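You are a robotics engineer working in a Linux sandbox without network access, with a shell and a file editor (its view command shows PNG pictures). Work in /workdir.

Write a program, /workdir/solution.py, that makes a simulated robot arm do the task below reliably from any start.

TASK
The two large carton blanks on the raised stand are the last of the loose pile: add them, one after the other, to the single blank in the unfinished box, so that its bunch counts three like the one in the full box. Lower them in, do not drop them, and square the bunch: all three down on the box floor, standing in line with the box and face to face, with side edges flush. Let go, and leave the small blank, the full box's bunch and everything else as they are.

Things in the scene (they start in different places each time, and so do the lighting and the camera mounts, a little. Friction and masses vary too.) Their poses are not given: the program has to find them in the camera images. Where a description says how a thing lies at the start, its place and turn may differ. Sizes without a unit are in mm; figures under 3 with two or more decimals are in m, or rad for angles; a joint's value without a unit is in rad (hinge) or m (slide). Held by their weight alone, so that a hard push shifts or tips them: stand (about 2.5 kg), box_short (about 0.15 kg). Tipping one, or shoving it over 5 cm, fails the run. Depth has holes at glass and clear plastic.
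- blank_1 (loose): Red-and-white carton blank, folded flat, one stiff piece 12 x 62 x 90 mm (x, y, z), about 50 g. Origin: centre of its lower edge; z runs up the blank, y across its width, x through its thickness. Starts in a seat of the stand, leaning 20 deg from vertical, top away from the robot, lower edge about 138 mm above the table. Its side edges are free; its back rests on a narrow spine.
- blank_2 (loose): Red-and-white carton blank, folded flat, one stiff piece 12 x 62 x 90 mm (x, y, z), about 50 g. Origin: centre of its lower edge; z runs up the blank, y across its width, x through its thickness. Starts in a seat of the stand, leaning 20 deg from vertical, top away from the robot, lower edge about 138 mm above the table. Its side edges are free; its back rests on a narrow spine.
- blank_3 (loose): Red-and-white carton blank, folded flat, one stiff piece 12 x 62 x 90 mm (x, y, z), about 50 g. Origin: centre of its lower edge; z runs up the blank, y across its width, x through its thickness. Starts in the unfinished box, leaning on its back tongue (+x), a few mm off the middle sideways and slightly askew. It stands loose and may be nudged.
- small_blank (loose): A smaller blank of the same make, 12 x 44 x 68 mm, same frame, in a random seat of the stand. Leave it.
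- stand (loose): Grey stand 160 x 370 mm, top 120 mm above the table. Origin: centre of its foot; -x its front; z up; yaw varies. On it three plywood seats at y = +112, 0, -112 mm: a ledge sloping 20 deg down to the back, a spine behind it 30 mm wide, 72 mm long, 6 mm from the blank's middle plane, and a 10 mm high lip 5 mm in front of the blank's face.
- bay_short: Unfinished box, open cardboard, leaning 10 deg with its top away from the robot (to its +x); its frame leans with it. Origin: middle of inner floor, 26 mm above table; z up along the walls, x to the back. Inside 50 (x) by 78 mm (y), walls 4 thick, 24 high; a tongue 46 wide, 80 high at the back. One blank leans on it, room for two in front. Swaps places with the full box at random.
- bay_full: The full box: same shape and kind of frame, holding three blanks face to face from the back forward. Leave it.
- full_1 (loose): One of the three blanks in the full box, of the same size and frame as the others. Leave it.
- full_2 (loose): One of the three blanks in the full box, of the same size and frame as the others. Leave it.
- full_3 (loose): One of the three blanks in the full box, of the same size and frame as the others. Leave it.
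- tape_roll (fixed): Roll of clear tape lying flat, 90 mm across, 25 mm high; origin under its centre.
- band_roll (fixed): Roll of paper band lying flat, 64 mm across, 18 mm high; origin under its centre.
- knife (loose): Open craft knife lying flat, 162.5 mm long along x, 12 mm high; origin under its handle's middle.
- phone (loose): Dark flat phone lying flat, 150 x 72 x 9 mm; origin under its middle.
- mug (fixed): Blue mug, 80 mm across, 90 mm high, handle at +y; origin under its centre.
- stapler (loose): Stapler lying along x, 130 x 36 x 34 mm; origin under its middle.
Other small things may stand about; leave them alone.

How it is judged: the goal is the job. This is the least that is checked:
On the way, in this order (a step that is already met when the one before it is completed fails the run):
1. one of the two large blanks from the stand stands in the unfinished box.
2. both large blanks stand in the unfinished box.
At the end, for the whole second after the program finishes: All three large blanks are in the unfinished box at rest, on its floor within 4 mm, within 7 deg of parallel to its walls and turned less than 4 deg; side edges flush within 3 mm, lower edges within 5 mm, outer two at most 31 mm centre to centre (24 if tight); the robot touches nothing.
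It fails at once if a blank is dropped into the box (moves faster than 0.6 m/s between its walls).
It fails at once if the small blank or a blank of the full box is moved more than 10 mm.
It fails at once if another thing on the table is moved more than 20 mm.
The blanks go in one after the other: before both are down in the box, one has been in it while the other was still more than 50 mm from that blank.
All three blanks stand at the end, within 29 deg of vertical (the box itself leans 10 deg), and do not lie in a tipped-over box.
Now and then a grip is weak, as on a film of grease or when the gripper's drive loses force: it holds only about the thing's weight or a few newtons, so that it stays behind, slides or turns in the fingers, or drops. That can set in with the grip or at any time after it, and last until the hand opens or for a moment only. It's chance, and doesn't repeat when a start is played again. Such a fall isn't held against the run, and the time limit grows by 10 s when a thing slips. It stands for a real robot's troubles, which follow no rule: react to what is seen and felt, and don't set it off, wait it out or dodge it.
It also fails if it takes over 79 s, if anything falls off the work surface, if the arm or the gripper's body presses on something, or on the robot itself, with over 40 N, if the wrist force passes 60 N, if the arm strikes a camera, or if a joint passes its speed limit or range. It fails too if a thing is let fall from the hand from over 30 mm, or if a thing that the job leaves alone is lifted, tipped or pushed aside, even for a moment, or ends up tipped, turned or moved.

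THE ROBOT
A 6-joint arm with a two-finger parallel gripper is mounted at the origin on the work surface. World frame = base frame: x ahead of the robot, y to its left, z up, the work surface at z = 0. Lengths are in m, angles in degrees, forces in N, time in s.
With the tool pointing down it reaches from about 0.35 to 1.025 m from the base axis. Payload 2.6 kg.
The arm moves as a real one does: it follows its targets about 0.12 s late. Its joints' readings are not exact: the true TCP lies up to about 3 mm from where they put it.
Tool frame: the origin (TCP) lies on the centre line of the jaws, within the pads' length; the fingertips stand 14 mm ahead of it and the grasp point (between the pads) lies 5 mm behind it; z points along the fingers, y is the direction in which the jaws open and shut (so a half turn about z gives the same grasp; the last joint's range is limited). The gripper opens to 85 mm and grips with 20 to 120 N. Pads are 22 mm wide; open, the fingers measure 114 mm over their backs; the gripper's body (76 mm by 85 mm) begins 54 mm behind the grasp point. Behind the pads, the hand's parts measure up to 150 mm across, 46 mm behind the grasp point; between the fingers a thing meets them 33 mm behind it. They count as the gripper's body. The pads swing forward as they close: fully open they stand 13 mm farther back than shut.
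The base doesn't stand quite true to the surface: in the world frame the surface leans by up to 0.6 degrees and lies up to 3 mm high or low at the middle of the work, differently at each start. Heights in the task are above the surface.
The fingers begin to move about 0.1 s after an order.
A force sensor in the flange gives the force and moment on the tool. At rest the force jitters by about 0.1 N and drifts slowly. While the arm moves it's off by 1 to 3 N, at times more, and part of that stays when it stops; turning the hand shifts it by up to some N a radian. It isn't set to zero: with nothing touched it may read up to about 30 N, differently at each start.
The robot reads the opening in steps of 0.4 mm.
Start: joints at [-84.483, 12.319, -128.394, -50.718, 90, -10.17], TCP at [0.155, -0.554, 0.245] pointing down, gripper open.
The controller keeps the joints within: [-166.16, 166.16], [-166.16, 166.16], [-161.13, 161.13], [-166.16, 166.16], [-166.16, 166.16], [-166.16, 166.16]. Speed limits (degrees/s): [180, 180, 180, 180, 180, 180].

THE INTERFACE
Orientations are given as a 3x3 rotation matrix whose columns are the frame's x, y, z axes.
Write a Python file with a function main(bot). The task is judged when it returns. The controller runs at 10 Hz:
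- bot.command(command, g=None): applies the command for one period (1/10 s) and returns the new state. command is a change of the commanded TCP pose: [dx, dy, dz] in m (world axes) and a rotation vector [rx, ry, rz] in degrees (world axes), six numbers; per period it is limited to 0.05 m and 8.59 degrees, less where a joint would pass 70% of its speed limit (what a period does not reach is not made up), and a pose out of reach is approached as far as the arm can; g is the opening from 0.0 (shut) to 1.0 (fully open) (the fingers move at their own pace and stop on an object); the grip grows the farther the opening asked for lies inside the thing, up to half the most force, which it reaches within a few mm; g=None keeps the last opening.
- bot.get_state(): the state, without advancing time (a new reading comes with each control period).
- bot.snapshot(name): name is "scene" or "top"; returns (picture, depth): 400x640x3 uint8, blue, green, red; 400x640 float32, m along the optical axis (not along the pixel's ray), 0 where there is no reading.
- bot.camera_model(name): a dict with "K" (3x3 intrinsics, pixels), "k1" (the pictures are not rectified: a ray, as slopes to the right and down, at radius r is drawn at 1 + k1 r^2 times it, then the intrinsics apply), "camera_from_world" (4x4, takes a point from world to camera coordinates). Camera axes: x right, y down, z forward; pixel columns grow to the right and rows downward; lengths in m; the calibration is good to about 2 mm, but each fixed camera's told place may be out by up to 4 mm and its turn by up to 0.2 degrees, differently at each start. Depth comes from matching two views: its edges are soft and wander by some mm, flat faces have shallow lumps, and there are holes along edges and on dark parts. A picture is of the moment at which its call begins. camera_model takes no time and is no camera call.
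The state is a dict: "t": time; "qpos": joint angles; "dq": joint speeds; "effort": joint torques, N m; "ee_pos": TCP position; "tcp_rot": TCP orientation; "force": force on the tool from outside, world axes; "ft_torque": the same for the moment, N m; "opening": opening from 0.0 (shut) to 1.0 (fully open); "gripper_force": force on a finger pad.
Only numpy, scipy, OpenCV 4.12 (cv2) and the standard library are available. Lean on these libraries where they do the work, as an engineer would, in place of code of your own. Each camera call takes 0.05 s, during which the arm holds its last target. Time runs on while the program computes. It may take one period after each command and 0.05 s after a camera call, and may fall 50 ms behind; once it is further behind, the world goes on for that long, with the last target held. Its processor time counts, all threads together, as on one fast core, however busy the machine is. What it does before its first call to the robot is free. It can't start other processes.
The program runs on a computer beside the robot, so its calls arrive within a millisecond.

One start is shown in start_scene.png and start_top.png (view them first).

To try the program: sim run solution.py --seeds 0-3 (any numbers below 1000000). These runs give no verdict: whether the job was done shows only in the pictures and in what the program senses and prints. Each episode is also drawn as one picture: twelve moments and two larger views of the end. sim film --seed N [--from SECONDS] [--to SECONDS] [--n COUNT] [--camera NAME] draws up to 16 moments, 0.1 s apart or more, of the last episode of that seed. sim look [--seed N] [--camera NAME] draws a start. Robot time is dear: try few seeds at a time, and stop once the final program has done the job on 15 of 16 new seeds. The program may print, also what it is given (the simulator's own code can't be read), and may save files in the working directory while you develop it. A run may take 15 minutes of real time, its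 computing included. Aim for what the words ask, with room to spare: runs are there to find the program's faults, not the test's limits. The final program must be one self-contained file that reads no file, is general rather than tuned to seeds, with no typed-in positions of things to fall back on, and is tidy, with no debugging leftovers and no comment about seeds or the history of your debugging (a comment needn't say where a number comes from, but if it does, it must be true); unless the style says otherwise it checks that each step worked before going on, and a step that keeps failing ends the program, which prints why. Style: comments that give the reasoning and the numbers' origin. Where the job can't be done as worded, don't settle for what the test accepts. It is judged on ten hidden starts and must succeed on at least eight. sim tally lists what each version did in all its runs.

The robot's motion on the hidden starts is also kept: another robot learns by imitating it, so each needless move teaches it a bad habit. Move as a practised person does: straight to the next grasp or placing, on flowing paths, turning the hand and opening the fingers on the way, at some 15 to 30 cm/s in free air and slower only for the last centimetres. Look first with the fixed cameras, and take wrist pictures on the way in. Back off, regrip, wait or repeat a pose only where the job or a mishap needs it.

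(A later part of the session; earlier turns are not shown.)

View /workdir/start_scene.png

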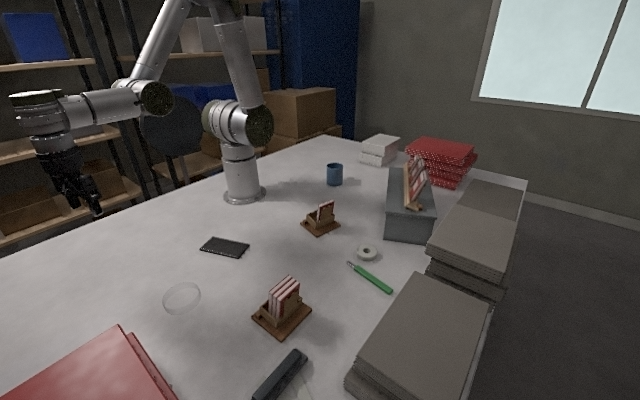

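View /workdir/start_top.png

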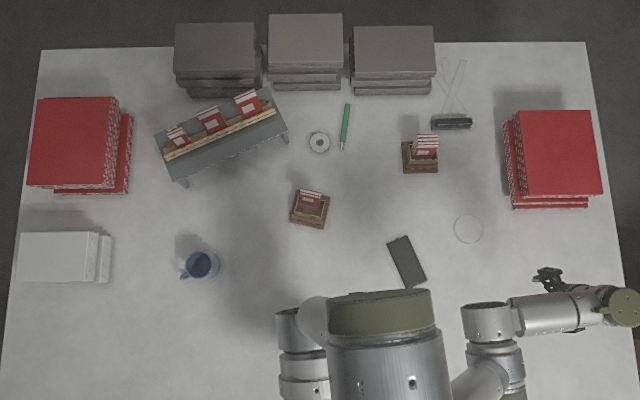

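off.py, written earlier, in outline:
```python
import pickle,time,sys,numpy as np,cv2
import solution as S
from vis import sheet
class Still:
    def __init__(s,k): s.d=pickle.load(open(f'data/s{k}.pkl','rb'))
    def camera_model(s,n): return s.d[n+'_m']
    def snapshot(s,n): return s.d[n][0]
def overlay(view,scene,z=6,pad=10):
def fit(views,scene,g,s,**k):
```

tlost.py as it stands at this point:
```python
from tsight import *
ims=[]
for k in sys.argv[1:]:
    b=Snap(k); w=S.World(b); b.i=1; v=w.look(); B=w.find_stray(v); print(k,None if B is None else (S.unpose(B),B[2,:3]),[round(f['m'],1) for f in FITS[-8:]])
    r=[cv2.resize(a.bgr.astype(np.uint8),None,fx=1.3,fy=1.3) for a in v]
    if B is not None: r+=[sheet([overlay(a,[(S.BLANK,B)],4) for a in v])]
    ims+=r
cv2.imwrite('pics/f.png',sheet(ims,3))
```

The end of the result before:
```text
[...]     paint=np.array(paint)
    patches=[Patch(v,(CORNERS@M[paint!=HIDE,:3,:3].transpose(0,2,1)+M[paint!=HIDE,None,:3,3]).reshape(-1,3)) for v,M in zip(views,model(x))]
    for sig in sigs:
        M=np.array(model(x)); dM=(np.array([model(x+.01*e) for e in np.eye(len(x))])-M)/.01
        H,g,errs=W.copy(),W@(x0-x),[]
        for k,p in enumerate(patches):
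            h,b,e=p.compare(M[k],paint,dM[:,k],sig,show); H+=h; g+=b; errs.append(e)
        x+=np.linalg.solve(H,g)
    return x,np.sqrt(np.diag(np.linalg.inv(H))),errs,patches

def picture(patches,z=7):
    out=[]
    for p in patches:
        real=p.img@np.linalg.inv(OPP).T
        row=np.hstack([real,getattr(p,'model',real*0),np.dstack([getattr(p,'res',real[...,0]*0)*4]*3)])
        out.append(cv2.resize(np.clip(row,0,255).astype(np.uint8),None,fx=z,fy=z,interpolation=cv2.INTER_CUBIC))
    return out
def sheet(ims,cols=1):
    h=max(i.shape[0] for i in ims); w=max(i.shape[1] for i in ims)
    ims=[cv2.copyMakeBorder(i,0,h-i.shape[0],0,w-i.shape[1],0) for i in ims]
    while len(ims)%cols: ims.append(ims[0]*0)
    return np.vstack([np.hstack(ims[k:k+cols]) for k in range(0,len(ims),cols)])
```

```bash
cd /workdir && cat -n solution.py | sed -n 268,380p; cat -n solution.py | sed -n 872,920p
```

```bash
cd /workdir && export OMP_NUM_THREADS=1 OPENBLAS_NUM_THREADS=1 && cat > t2.py <<'E'
from off import *
ims=[]
for k in map(int,sys.argv[1:]):
    b=Still(k); v=S.View(b,'top'); sv=S.Survey(v,S.table_plane(v))
    im=v.bgr.astype(np.uint8); o=im.copy()//2
    o[sv.brown&sv.between(-10,70)]=(0,255,255); o[sv.brown&sv.between(115,165)]=(0,255,0); o[sv.red&sv.between(140,225)]=(0,0,255)
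    ims+=[cv2.resize(x[:,80:560],None,fx=2,fy=2,interpolation=0) for x in (im,o)]
    for blob in S.blobs(sv.brown&sv.between(-10,70),250): print(k,blob.sum(),cv2.minAreaRect(sv.points[blob][:,:2].astype(np.float32)))
    r=S.find_stand(sv,v); print(k,S.unpose(r[0]),r[1:])
cv2.imwrite('pics/f.png',sheet(ims,2))
E
python t2.py 41 45
```

View /workdir/pics/f.png

```text
   268	        nearest = cv2.erode(np.minimum(depth[1::3, 1::3], 9000), np.ones((9, 9)))
   269	        hidden = grow((self.depth > 0) & (self.depth < nearest - 60) & (nearest < 9000), 2)
   270	        hidden |= cover[..., material == IGNORED].any(-1)
   271	        keep = outline & ~hidden
   272	        if keep.sum() < 30:
   273	            return 0, 0, np.nan
   274	
   275	        # The background is carried in from outside the rim.  Each face gets the colour that suits
   276	        # it best, as lighting varies, with a pull toward its material's worth a pixel or two.
   277	        backdrop = local_mean(self.image, ~outline & ~hidden, 1 + rim)
   278	        image = blur(self.image, np.sqrt(sigma ** 2 - 0.4 ** 2))    # the lens gives about 0.4 px
   279	        image = image - blur(backdrop * cover[..., ~solid].sum(-1, keepdims=True), sigma)
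   280	        cover = blur(np.ascontiguousarray(cover[..., solid]), sigma)
   281	        usual, pull = COLOURS[material[solid]] @ OPPONENT.T, 1.5 * sigma
   282	        to_paint = np.linalg.solve(cover[keep].T @ cover[keep] + pull * np.eye(solid.sum(), dtype=np.float32),
   283	                                   cover[keep].T)
   284	        paint = np.zeros((len(material), 3), np.float32)
   285	        paint[solid] = usual + to_paint @ (image - cover @ usual)[keep]
   286	        colour = np.where(solid[label, None], paint[label], backdrop.reshape(-1, 3)[self.pixel])
   287	        slopes = blur(self.slopes(face, depth, colour, flow), sigma)
   288	        slopes -= cover @ (to_paint @ slopes[keep])     # less what repainting would take up
   289	
   290	        # Residual and slopes side by side, high-passed against shading, outliers weighted down.
   291	        terms = np.dstack([image - cover @ paint[solid], slopes])
   292	        terms = (terms - local_mean(terms, keep, 2 + 2 * sigma))[keep].reshape(keep.sum(), -1, 3)
   293	        misfit = (terms[:, 0] ** 2).sum(1)
   294	        terms /= 25 * np.sqrt(1 + misfit / 15 ** 2)[:, None, None]  # 25: neighbouring errors are alike
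   295	        rows = terms.swapaxes(0, 1).reshape(terms.shape[1], -1)
   296	        return (rows[1:] @ rows[1:].T, rows[1:] @ rows[0],
   297	                (misfit.sum() + pull * ((paint[solid] - usual) ** 2).sum()) / keep.sum())
   298	
   299	
   300	def fit(views, scene, guess, spread, blurs=(2, 1.5, 1, 1, 0.7, 0.5, 0.5), discord=1e-3):
   301	    """Parameters x for which scene(x) looks like the two views: (x, covariance, misfit).
   302	
   303	    guess and spread are the prior; blurs, in pixels, take the fit from coarse to fine.
   304	    The cameras' calibrations disagree by some mm: with discord (its spread) given, that
   305	    offset is fitted too, and each view's camera is moved by half of it.
   306	    """
   307	    guess, weight = np.r_[guess, 0, 0, 0], np.r_[spread, [discord] * 3] ** -2.0
   308	    x, places = guess.copy(), [view.place for view in views]
   309	    materials, cuboids = flatten(scene(x[:-3]))
   310	    patches = [Patch(view, cuboids[materials != IGNORED]) for view in views]
   311	    for sigma in blurs:
   312	        cuboids = flatten(scene(x[:-3]))[1]
   313	        nudged = np.array([flatten(scene((x + nudge)[:-3]))[1] for nudge in 0.01 * np.eye(len(x))])
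   314	        flow = ((nudged - cuboids) / 0.01 @ inv(cuboids))[:, :, :3].swapaxes(0, 1)
   315	        hessian, gradient, misfits = np.diag(weight), (guess - x) * weight, []
   316	        for patch, half in zip(patches, (-0.5, 0.5)):
   317	            flow[:, -3:, :, 3] = half * np.eye(3)
   318	            h, g, misfit = patch.compare(materials, cuboids, flow, sigma)
   319	            hessian, gradient = hessian + h, gradient + g
   320	            misfits.append(misfit)
   321	        x = x + np.linalg.solve(hessian, gradient)
   322	        for view, place, half in zip(views, places, (-0.5, 0.5)):
   323	            view.place = place - half * x[-3:]
   324	    misfits = [m for m in misfits if np.isfinite(m)] or [np.inf]
   325	    return x[:-3], inv(hessian)[:-3, :-3], np.sqrt(np.mean(misfits))
   326	
   327	
   328	def update(x, covariance, rows, surprise, noise):
   329	    """Kalman update with a measurement of rows @ x that is off its prediction by `surprise`."""
   330	    gain = covariance @ rows.T @ inv(rows @ covariance @ rows.T + noise)
   331	    return x + gain @ surprise, covariance - gain @ rows @ covariance
   332	
   333	
   334	def presence(views, blank, surroundings):
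   335	    """The share of depth pixels that bear a blank out, of those that would differ without it.
   336	
   337	    A fit alone is no proof: with nothing to see, it returns its guess.  The share is about 0.9
   338	    for a blank that is there, under 0.3 for one that is not, and 0.5 if it cannot be seen.
   339	    """
   340	    agree = total = 0
   341	    for view in views:
   342	        patch = Patch(view, blank @ BLANK[1])
   343	        cuboids = flatten(surroundings + [(BLANK, blank)])[1]
   344	        present, absent = (patch.render(c)[1][1::3, 1::3] for c in (cuboids, cuboids[:-len(BLANK[1])]))
   345	        absent = np.minimum(absent, present + 40)
   346	        telling = (absent > present + 10) & (patch.depth > present - 30)
   347	        agree += (patch.depth < (present + absent) / 2)[telling].sum()
   348	        total += telling.sum()
   349	    return (agree + 10) / (total + 20)
   350	
   351	
   352	# ------------------------------------------------------------------------ finding things
   353	
   354	def table_plane(view):
   355	    """(a, b, c) of the work surface z = ax + by + c, as this view's depth has it."""
   356	    points = view.cloud(4).reshape(-1, 3)
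   357	    points = points[(abs(points[:, 2]) < 30) & (points[:, 0] > 200) & (norm(points, axis=1) < 850)]
   358	    terms = np.c_[points[:, :2], np.ones(len(points))]
   359	    plane = np.array([0, 0, np.median(points[:, 2])])
   360	    for band in (8, 5, 4):
   361	        flat = abs(points[:, 2] - terms @ plane) < band
   362	        plane = np.linalg.lstsq(terms[flat], points[flat, 2], rcond=None)[0]
   363	    return plane
   364	
   365	
   366	def blobs(mask, least, bridge=3):
   367	    """The mask's connected pieces of at least so many pixels, gaps under `bridge` closed."""
   368	    closed = cv2.morphologyEx(mask.astype(np.uint8), cv2.MORPH_CLOSE, np.ones((bridge, bridge)))
   369	    count, label, stats, _ = cv2.connectedComponentsWithStats(closed)
   370	    return [(label == k) & mask for k in range(1, count) if stats[k, cv2.CC_STAT_AREA] >= least]
   371	
   372	
   373	class Survey:
   374	    """The top view sorted by height above the table and by colour, with the table as white."""
   375	
   376	    def __init__(self, view, plane):
   377	        self.points = view.cloud()
   378	        self.height = self.points[..., 2] - self.points[..., :2] @ plane[:2] - plane[2]
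   379	        white = np.median(view.bgr[::4, ::4][abs(self.height[::4, ::4]) < 4], 0)
   380	        blue, green, red = np.moveaxis(view.bgr / white, -1, 0)
   872	            if np.hypot(run, climb) > 15:
   873	                corner = here + (there - here) * np.repeat([run / distance, (run + climb) / (distance + 2 * climb)], 3)
   874	                corner[2] = here[2] + climb
   875	                corner[:2] *= max(1, min(norm(a[:2]), norm(b[:2]), 500) / norm(corner[:2]))
   876	                stops.append((pose(*corner), FAST, 60 + 1.5 * run))
   877	        return stops
   878	
   879	    def travel(self, stops, height, **options):
   880	        """One flowing move: clear of here, over to the first stop, and on through the rest."""
   881	        start = self.leaving[-1][0] if self.leaving else self.arm.goal
   882	        stops, self.leaving = self.leaving + self.arch(start, stops[0][0], height) + stops, []
   883	        return self.arm.move(stops, **options)
   884	
   885	    def leave(self):
   886	        """Plan to draw the fingers off along their own length, to above a standing blank's top."""
   887	        self.leaving = [(raised(self.arm.goal @ pose(z=60), 150), 220, 20)]
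   888	
   889	    def withdraw(self, swing):
   890	        """Go up and round the base, out of the top camera's way."""
   891	        if self.arm.goal[2, 3] < EMPTY_HEIGHT - 1:
   892	            self.leave()
   893	        start = self.leaving[0][0] if self.leaving else self.arm.goal
   894	        if not self.travel([(pose(yaw=swing) @ raised(start, EMPTY_HEIGHT), FAST, 0)], EMPTY_HEIGHT):
   895	            raise Failure("the hand met something while withdrawing")
   896	
   897	    def back_off(self):
   898	        self.arm.move([(pose(z=30) @ self.arm.goal, 100, 0)], touch=50)
   899	
   900	    def empty(self):
   901	        return self.arm.width() < 58
   902	
   903	    def weak(self):
   904	        return self.arm.state["gripper_force"] < 15     # a sound grip reads 65
   905	
   906	    # ---- taking and filing
   907	
   908	    def add(self, blank):
   909	        """Bring one blank into the box, finding it again whenever it is lost."""
   910	        self.blank = blank
   911	        for _ in range(8):
   912	            try:
   913	                if self.upright(self.blank):
   914	                    self.take(self.blank @ GRIP, (self.blank @ GRIP)[:3, 2], OPEN)
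   915	                    self.file(self.carry())
   916	                    return
   917	                grip, place = Room(self.world, self.top, self.blank).plan()
   918	                self.take(self.blank @ grip, np.array([0, 0, 1]), LOOSE)
   919	                self.set_down(grip, place)
   920	            except Mishap as mishap:
```

```text
41 285 ((528.076416015625, -25.21318817138672), (59.90647506713867, 103.185302734375), 89.41634368896484)
41 895 ((446.395263671875, -240.91925048828125), (109.97320556640625, 106.03645324707031), 89.08831787109375)
41 [530.  292.4   0.   11.5   0.    0. ] (array([-1.3,  0.4,  1. ]), np.int64(1))
45 740 ((617.0919799804688, -159.52752685546875), (114.42064666748047, 109.43666076660156), 78.79661560058594)
45 942 ((488.9974365234375, -326.2279052734375), (113.78925323486328, 110.85975646972656), 75.0727310180664)
45 [471.7 179.    0.   19.4   0.    0. ] (array([ 0.5, -0.5,  0. ]), np.int64(1))
```

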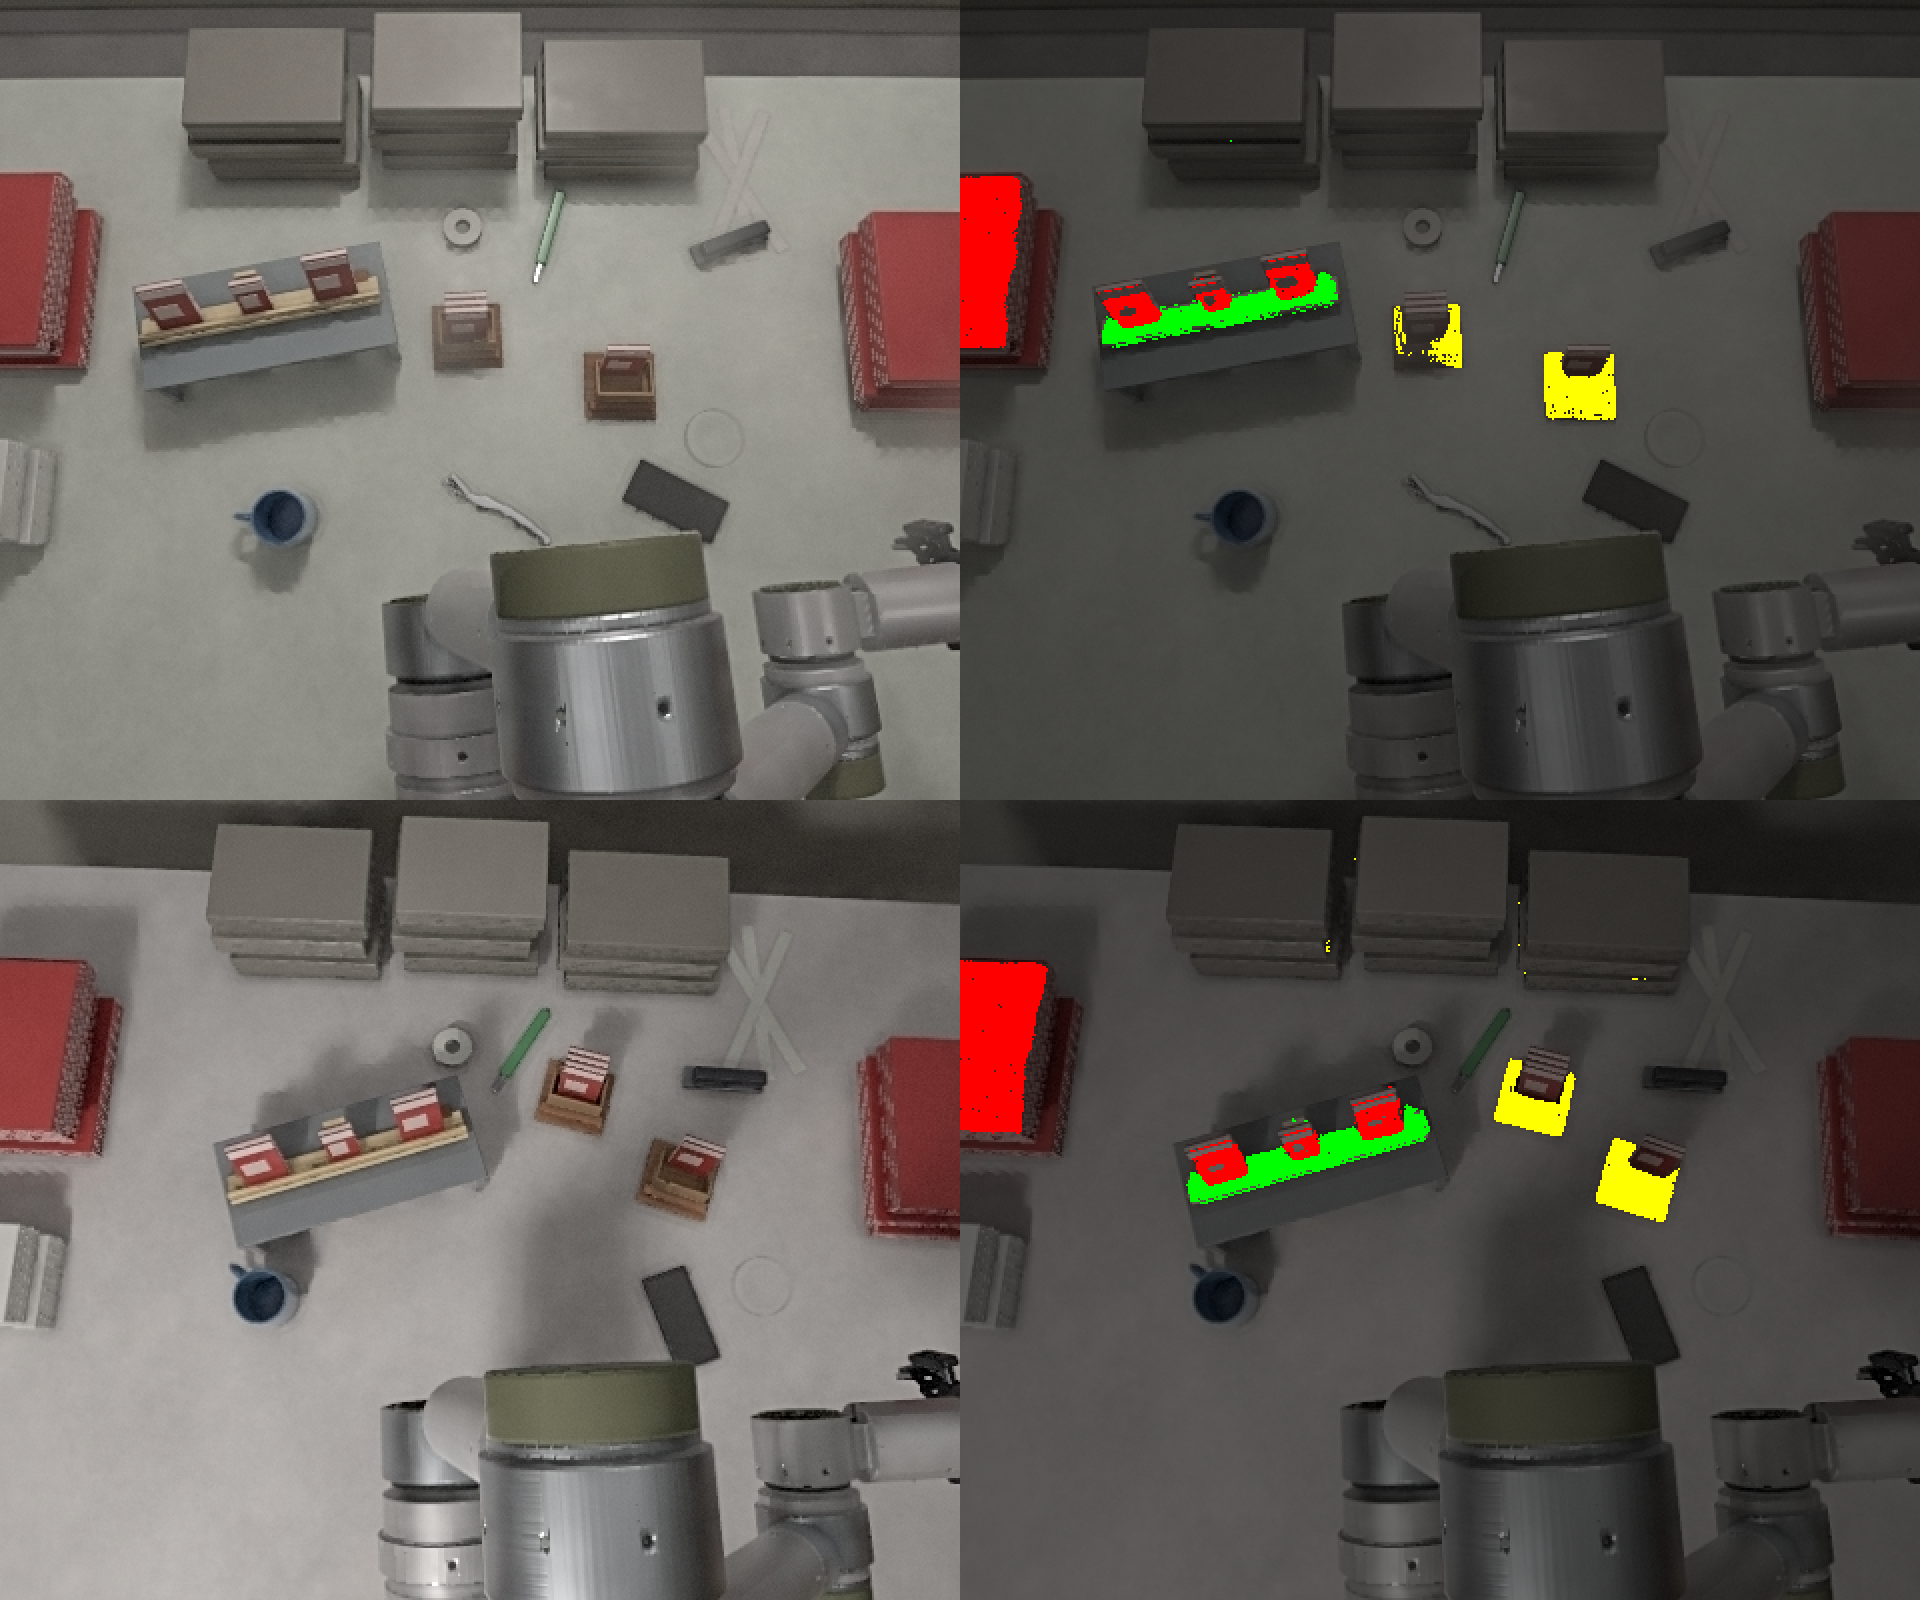

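```bash
cd /workdir && export OMP_NUM_THREADS=1 OPENBLAS_NUM_THREADS=1 && cat > t3.py <<'E'
from off import *
ims=[]
for k in map(int,sys.argv[1:]):
    b=Still(k); S.THERE.clear()
    try: S.World(b)
    except S.Failure as e: print(e)
    print(S.THERE)
    for f in FITS[-2:]:
        print(f['g'],f['x'],f['m'],[v.place for v in f['views']])
        ims+=[overlay(v,f['scene'],z=4) for v in f['views']]
    for v in f['views']:
        ims+=[np.hstack([v.bgr.astype(np.uint8),cv2.applyColorMap(np.nan_to_num(v.cloud()[...,2]+20).clip(0,255).astype(np.uint8),cv2.COLORMAP_JET)])]
cv2.imwrite('pics/f.png',sheet(ims,2))
E
python t3.py 45
```

View /workdir/pics/f.png

```text
the large blanks are not seen in their seats
[0.82, 0.43, 0.59]
[ 489.  -326.2    0.   -14.9   19.     0.    45.     0.     0.     0. ] [ 485.9 -324.7    0.4  -16.2   20.4   -4.6   44.6   -0.1    0.6    0.1] 10.518385984236453 [array([ 209.3,   -8.1, 1227.2]), array([ 936.3, -590.3,  569.9])]
[471.7 179.   -0.2  19.4   0.5  -0.5   0. ] [466.9 176.8   5.8  19.2   2.3   2.3   1.4] 12.81153348776599 [array([ 209.3,   -8.1, 1227.2]), array([ 936.3, -590.3,  569.9])]
```

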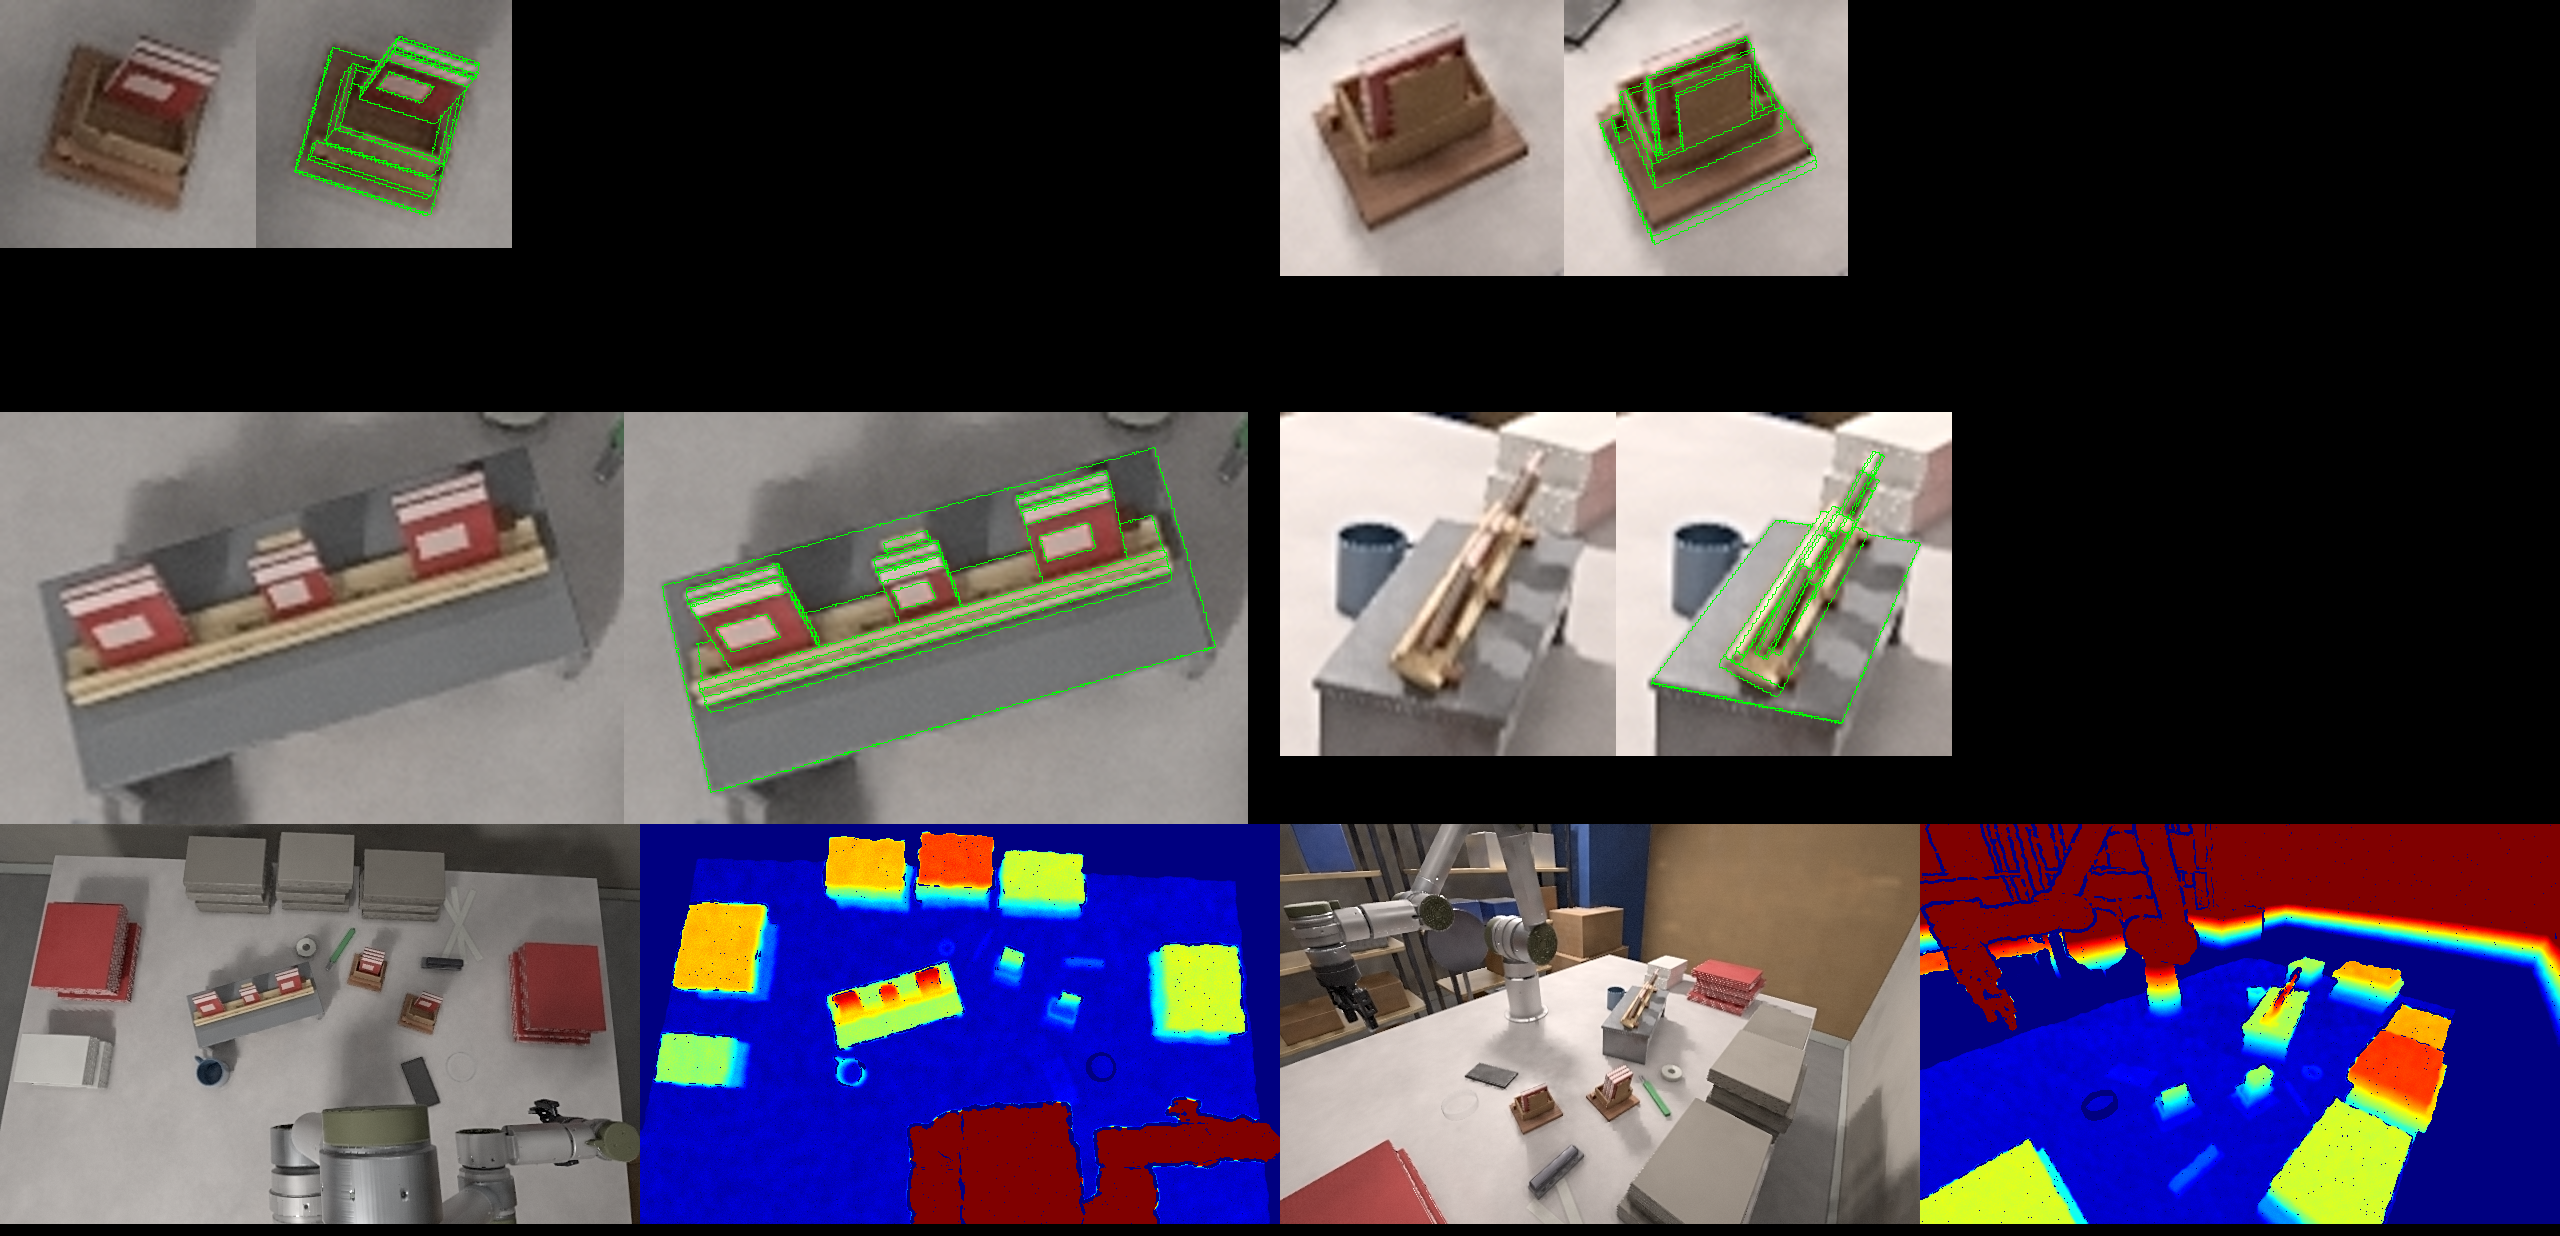

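```bash
cd /workdir && export OMP_NUM_THREADS=1 OPENBLAS_NUM_THREADS=1 && cat > t4.py <<'E'
from off import *
import glob,re,off
from multiprocessing import Pool
f0=S.fit; D=[]
def fit(views,*a,**k):
    p=[v.place.copy() for v in views]; r=f0(views,*a,**k); D.append((views[0].place-p[0])*2); return r
S.fit=fit
def job(k):
    b=Still(k); S.THERE.clear(); D.clear(); FITS.clear(); msg=''
    vs=[S.View(b,n) for n in('top','scene')]; pl=[S.table_plane(v) for v in vs]
    try: w=S.World(b)
    except S.Failure as e: msg=str(e)
    if len(FITS)<2: return '%d %s'%(k,msg)
    B,T=FITS[0]['x'],FITS[1]['x']
    return '%2d dbox %s dstand %s zbox %.1f zstand %.1f (g %.1f) depthplanes box %s stand %s b3 %s m %.0f %.0f %s %s'%(k,D[0],D[1],B[2],T[2],FITS[1]['g'][2],np.array([p@[*B[:2],1] for p in pl]),np.array([p@[*T[:2],1] for p in pl]),B[4:7],FITS[0]['m'],FITS[1]['m'],S.THERE,msg)
ks=sorted(int(re.findall(r'\d+',f)[0]) for f in glob.glob('data/s*.pkl'))
print('\n'.join(Pool(4).map(job,ks)))
E
python t4.py
```

```text
 0 dbox [-5.5 -0.1  0.2] dstand [ 3.6 -0.2 -0.9] zbox 5.3 zstand 11.5 (g 7.9) depthplanes box [-2.   8.9] stand [ 0.5 11.6] b3 [18.9  5.6 45.1] m 8 12 [0.79, 0.81, 0.84] 
 1 dbox [ 1.  -4.4 -2.6] dstand [ 1.9 -0.5 -1.8] zbox -4.0 zstand -1.1 (g -2.7) depthplanes box [-12.5  -3.9] stand [-11.   -2.7] b3 [18.9 -1.1 45.1] m 9 11 [0.79, 0.91, 0.93] 
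 2 dbox [-5.3  0.6 -2. ] dstand [ 2.9 -1.5 -2.1] zbox -1.5 zstand 4.9 (g 3.9) depthplanes box [-4.8 -4.7] stand [-0.3  1.6] b3 [19.   2.  44.9] m 9 10 [0.9, 0.79, 0.84] 
 3 dbox [ 0.3  0.9 -2.1] dstand [ 1.1 -1.5 -3.1] zbox -1.9 zstand 1.5 (g 0.0) depthplanes box [ 0.9 -5.4] stand [ 2.5 -3.3] b3 [19.1  2.9 44.9] m 10 11 [0.9, 0.91, 0.88] 
 4 dbox [-0.5  3.   1.1] dstand [-0.5 -0.6 -0.4] zbox 3.5 zstand 3.8 (g 3.0) depthplanes box [-1.7  4.3] stand [-2.5  4.2] b3 [18.7  5.2 45. ] m 8 9 [0.82, 0.84, 0.92] 
 5 dbox [ 2.5 -0.8 -0.5] dstand [-0.7 -2.1 -2. ] zbox -3.0 zstand 2.9 (g 1.6) depthplanes box [-7.7 -4. ] stand [-2.6  0.1] b3 [18.9  5.5 44.9] m 9 12 [0.87, 0.88, 0.84] 
 6 dbox [-0.1  2.6 -1.7] dstand [ 0.7 -1.  -0.5] zbox 1.0 zstand 2.5 (g 1.1) depthplanes box [-0.6  3. ] stand [-1.4  4.1] b3 [18.6  3.8 45.1] m 7 9 [0.92, 0.84, 0.89] 
 7 dbox [-0.3  3.1 -1. ] dstand [ 4.8  0.2 -1.6] zbox 0.9 zstand 6.3 (g 5.1) depthplanes box [-2.1  4.1] stand [2.2 8.1] b3 [18.9  5.  44.8] m 9 10 [0.84, 0.89, 0.8] 
 8 dbox [ 3.2  2.  -0.8] dstand [-0.2 -0.5 -1.9] zbox -2.0 zstand -2.5 (g -2.5) depthplanes box [ 1.  -4.1] stand [ 1.4 -5.6] b3 [18.8 -1.7 45. ] m 7 8 [0.88, 0.9, 0.93] 
 9 dbox [-6.   0.3 -2.1] dstand [ 1.8 -0.9 -0.7] zbox 0.9 zstand 3.2 (g 0.1) depthplanes box [-3.9  2.6] stand [-5.1  2.3] b3 [18.9  0.1 45.1] m 10 12 [0.86, 0.75, 0.79] 
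10 dbox [ 1.7  3.6 -0.9] dstand [ 1.5 -1.  -1.5] zbox 0.2 zstand 4.1 (g 2.3) depthplanes box [-4.6 -0.5] stand [-2.4  1.6] b3 [18.7  1.2 45. ] m 8 9 [0.87, 0.84, 0.72] 
11 dbox [ 1.2 -1.5 -1.7] dstand [ 0.9 -0.2 -1.4] zbox -2.5 zstand -2.0 (g -3.1) depthplanes box [ 5.5 -2.7] stand [ 4.8 -3.1] b3 [19.1  1.8 45. ] m 8 8 [0.8, 0.88, 0.83] 
15 dbox [-0.2 -2.1 -2.7] dstand [ 1.4  0.9 -0.4] zbox -4.5 zstand 0.1 (g -0.4) depthplanes box [-2.6 -4.3] stand [1.  0.4] b3 [18.8 -3.6 44.9] m 8 7 [0.85, 0.88, 0.88] 
17 dbox [ 3.9 -3.7 -0.8] dstand [ 2.1 -1.2 -1.6] zbox -4.3 zstand 3.6 (g 1.4) depthplanes box [ 0.6 -1.8] stand [6.7 3.5] b3 [18.8 -4.  45. ] m 8 10 [0.89, 0.83, 0.79] 
18 dbox [ 1.8  0.5 -0.7] dstand [ 2.7 -1.  -2. ] zbox -0.8 zstand 1.5 (g 0.4) depthplanes box [-0.4  0.9] stand [1.1 1.9] b3 [18.8  1.3 45. ] m 8 9 [0.85, 0.9, 0.88] 
19 dbox [-5.5 -3.2 -0.4] dstand [ 2.9  1.6 -0.5] zbox -1.0 zstand 3.2 (g 1.6) depthplanes box [-4.5  0.9] stand [-1.8  3.3] b3 [19.1  5.  44.9] m 11 8 [0.82, 0.87, 0.88] 
20 dbox [0.6 0.8 0.6] dstand [ 0.7 -0.8 -1.9] zbox 4.1 zstand -0.2 (g -0.7) depthplanes box [-4.6  4.2] stand [-9.7 -0.2] b3 [18.8 -3.1 45.1] m 8 9 [0.92, 0.92, 0.92] 
21 dbox [-5.2 -2.9 -1. ] dstand [ 1.8 -1.3 -1.2] zbox 3.3 zstand 3.9 (g 2.9) depthplanes box [10.9  5.1] stand [10.8  4.4] b3 [18.8  0.9 45. ] m 9 10 [0.92, 0.87, 0.82] 
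22 dbox [-0.1  2.8 -1.5] dstand [ 1.9 -1.4 -3.2] zbox 0.1 zstand 0.3 (g -0.4) depthplanes box [-3.1  1.1] stand [-3.7  0.8] b3 [19.1  0.2 44.8] m 9 10 [0.85, 0.86, 0.82] 
23 dbox [-1.2  5.8 -0.2] dstand [ 0.9 -0.5 -2.3] zbox 3.6 zstand 3.2 (g 2.2) depthplanes box [4.2 7. ] stand [2.6 5.7] b3 [19.  -2.9 44.8] m 8 9 [0.87, 0.86, 0.88] 
24 dbox [-1.1 -2.3 -3.2] dstand [ 2.4 -0.9 -1.7] zbox -5.2 zstand 0.4 (g -0.6) depthplanes box [-7.3 -6. ] stand [-2.1 -2. ] b3 [19.4 -5.  44.9] m 9 11 [0.9, 0.91, 0.92] 
25 dbox [ 0.2 -1.8 -1.1] dstand [ 3.7  0.3 -0.7] zbox -2.8 zstand -3.9 (g -5.6) depthplanes box [-9.  -1.9] stand [-11.8  -4.6] b3 [19.  -5.3 44.9] m 7 7 [0.9, 0.88, 0.91] 
26 dbox [ 5.4  3.1 -1.1] dstand [ 0.6 -0.8 -1.9] zbox -3.1 zstand -1.8 (g -3.5) depthplanes box [-2.9 -5.5] stand [-3.2 -5.9] b3 [18.7 -3.1 45. ] m 8 10 [0.8, 0.87, 0.84] 
27 dbox [-1.3  3.3 -1.6] dstand [ 1.6 -0.8 -2.1] zbox 2.1 zstand 5.6 (g 4.6) depthplanes box [5.2 4.1] stand [6.9 7.5] b3 [19.2  5.4 44.8] m 9 9 [0.82, 0.84, 0.88] 
28 dbox [-1.4  0.7 -0.5] dstand [ 3.5  1.  -1. ] zbox 0.2 zstand 2.4 (g 1.6) depthplanes box [9.7 1.6] stand [10.9  3.2] b3 [18.9  5.1 44.9] m 9 8 [0.91, 0.9, 0.89] 
29 dbox [ 1.4 -0.9 -0.4] dstand [ 4.  -0.2 -2.8] zbox -0.4 zstand -3.0 (g -5.4) depthplanes box [3.4 1.8] stand [-1.5 -3.2] b3 [18.7 -3.4 45. ] m 9 11 [0.88, 0.75, 0.85] 
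30 dbox [ 2.6  3.1 -2.1] dstand [ 2.9  0.  -0.5] zbox -3.0 zstand -2.9 (g -3.9) depthplanes box [ 2.8 -2.3] stand [ 2.2 -3.5] b3 [19.1  4.4 44.8] m 9 9 [0.81, 0.82, 0.81] 
31 dbox [-6.3 -1.6 -0.1] dstand [ 0.5  0.1 -1.4] zbox 4.5 zstand 6.4 (g 5.8) depthplanes box [3.5 5. ] stand [4.9 6.2] b3 [19.   1.4 45. ] m 7 7 [0.86, 0.89, 0.88] 
32 dbox [-4.6 -3.2 -0.9] dstand [ 1.8 -0.5 -2.4] zbox 0.7 zstand 1.7 (g 0.5) depthplanes box [5.2 2.9] stand [6.6 1.1] b3 [19.  -5.4 44.9] m 9 11 [0.85, 0.86, 0.87] 
33 dbox [ 0.5 -0.2 -0.3] dstand [ 1.3 -0.5 -1.9] zbox 0.5 zstand 0.3 (g 0.1) depthplanes box [-5.9 -0.9] stand [-6.6 -1. ] b3 [18.9 -3.3 44.9] m 8 10 [0.88, 0.89, 0.91] 
34 dbox [ 1.9  1.1 -0.7] dstand [ 1.1  0.5 -0.1] zbox -1.7 zstand 0.8 (g -0.6) depthplanes box [-0.7 -1.2] stand [-0.1  0.6] b3 [19.1 -2.8 44.8] m 7 7 [0.89, 0.86, 0.85] 
35 dbox [-0.9 -2.9 -1.1] dstand [ 1.1 -0.6 -1.7] zbox -1.4 zstand 1.5 (g 1.5) depthplanes box [5.8 0.4] stand [9.5 2.5] b3 [18.9  4.8 45. ] m 7 10 [0.87, 0.92, 0.93] 
36 dbox [ 1.9  4.2 -0.8] dstand [ 1.4 -0.3 -2. ] zbox 0.4 zstand 1.9 (g 0.9) depthplanes box [3.1 0.1] stand [3.6 0.6] b3 [18.9 -1.2 44.9] m 9 8 [0.85, 0.82, 0.89] 
37 dbox [ 2.   1.5 -1. ] dstand [ 2.5 -0.4 -1.9] zbox -2.0 zstand -4.8 (g -4.6) depthplanes box [ 9.5 -3.9] stand [ 7.1 -6.9] b3 [18.8 -6.1 44.9] m 8 10 [0.87, 0.83, 0.88] 
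38 dbox [-4.  -3.3 -1.4] dstand [ 1.7  0.1 -1.8] zbox 0.1 zstand -1.6 (g -3.7) depthplanes box [-2.1  2.3] stand [-5.3 -2.2] b3 [18.9  1.8 44.9] m 8 7 [0.91, 0.88, 0.88] 
39 dbox [ 3.3  2.3 -2.3] dstand [ 2.7  0.7 -1.1] zbox -2.3 zstand 4.2 (g 2.1) depthplanes box [ 3. -5.] stand [6.6 0.4] b3 [19. -1. 45.] m 9 7 [0.87, 0.84, 0.78] 
40 dbox [5.1 6.9 0.2] dstand [3.  0.6 0.3] zbox 1.4 zstand 2.3 (g -0.4) depthplanes box [-4.4  4.6] stand [-7.4  4.1] b3 [19.  -2.8 45. ] m 8 11 [0.81, 0.73, 0.78] 
41 the two boxes were not both found
42 dbox [0.6 1.5 0.2] dstand [ 1.1 -0.2 -2.4] zbox 1.0 zstand 4.7 (g 3.1) depthplanes box [ 2.8 -0.7] stand [5.  1.1] b3 [19.  -5.4 44.9] m 8 8 [0.87, 0.83, 0.85] 
43 dbox [0.7 2.9 1.2] dstand [ 2.5 -0.7 -0.9] zbox 4.2 zstand 6.5 (g 3.9) depthplanes box [7.1 7.1] stand [6.4 7.2] b3 [19.   3.1 45.1] m 8 9 [0.88, 0.88, 0.77] 
44 dbox [-0.6  2.1 -0.4] dstand [ 0.8 -0.8 -1.7] zbox -0.0 zstand -1.9 (g -3.1) depthplanes box [-1.7  0.4] stand [-4.9 -2.5] b3 [18.8 -2.7 44.9] m 10 10 [0.83, 0.82, 0.85] 
45 dbox [-2.2  2.9 -1.2] dstand [ 0.3 -0.9 -1.8] zbox 0.4 zstand 5.8 (g -0.2) depthplanes box [2.7 5.9] stand [1.3 6.2] b3 [20.4 -4.6 44.6] m 11 13 [0.82, 0.43, 0.59] the large blanks are not seen in their seats
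```

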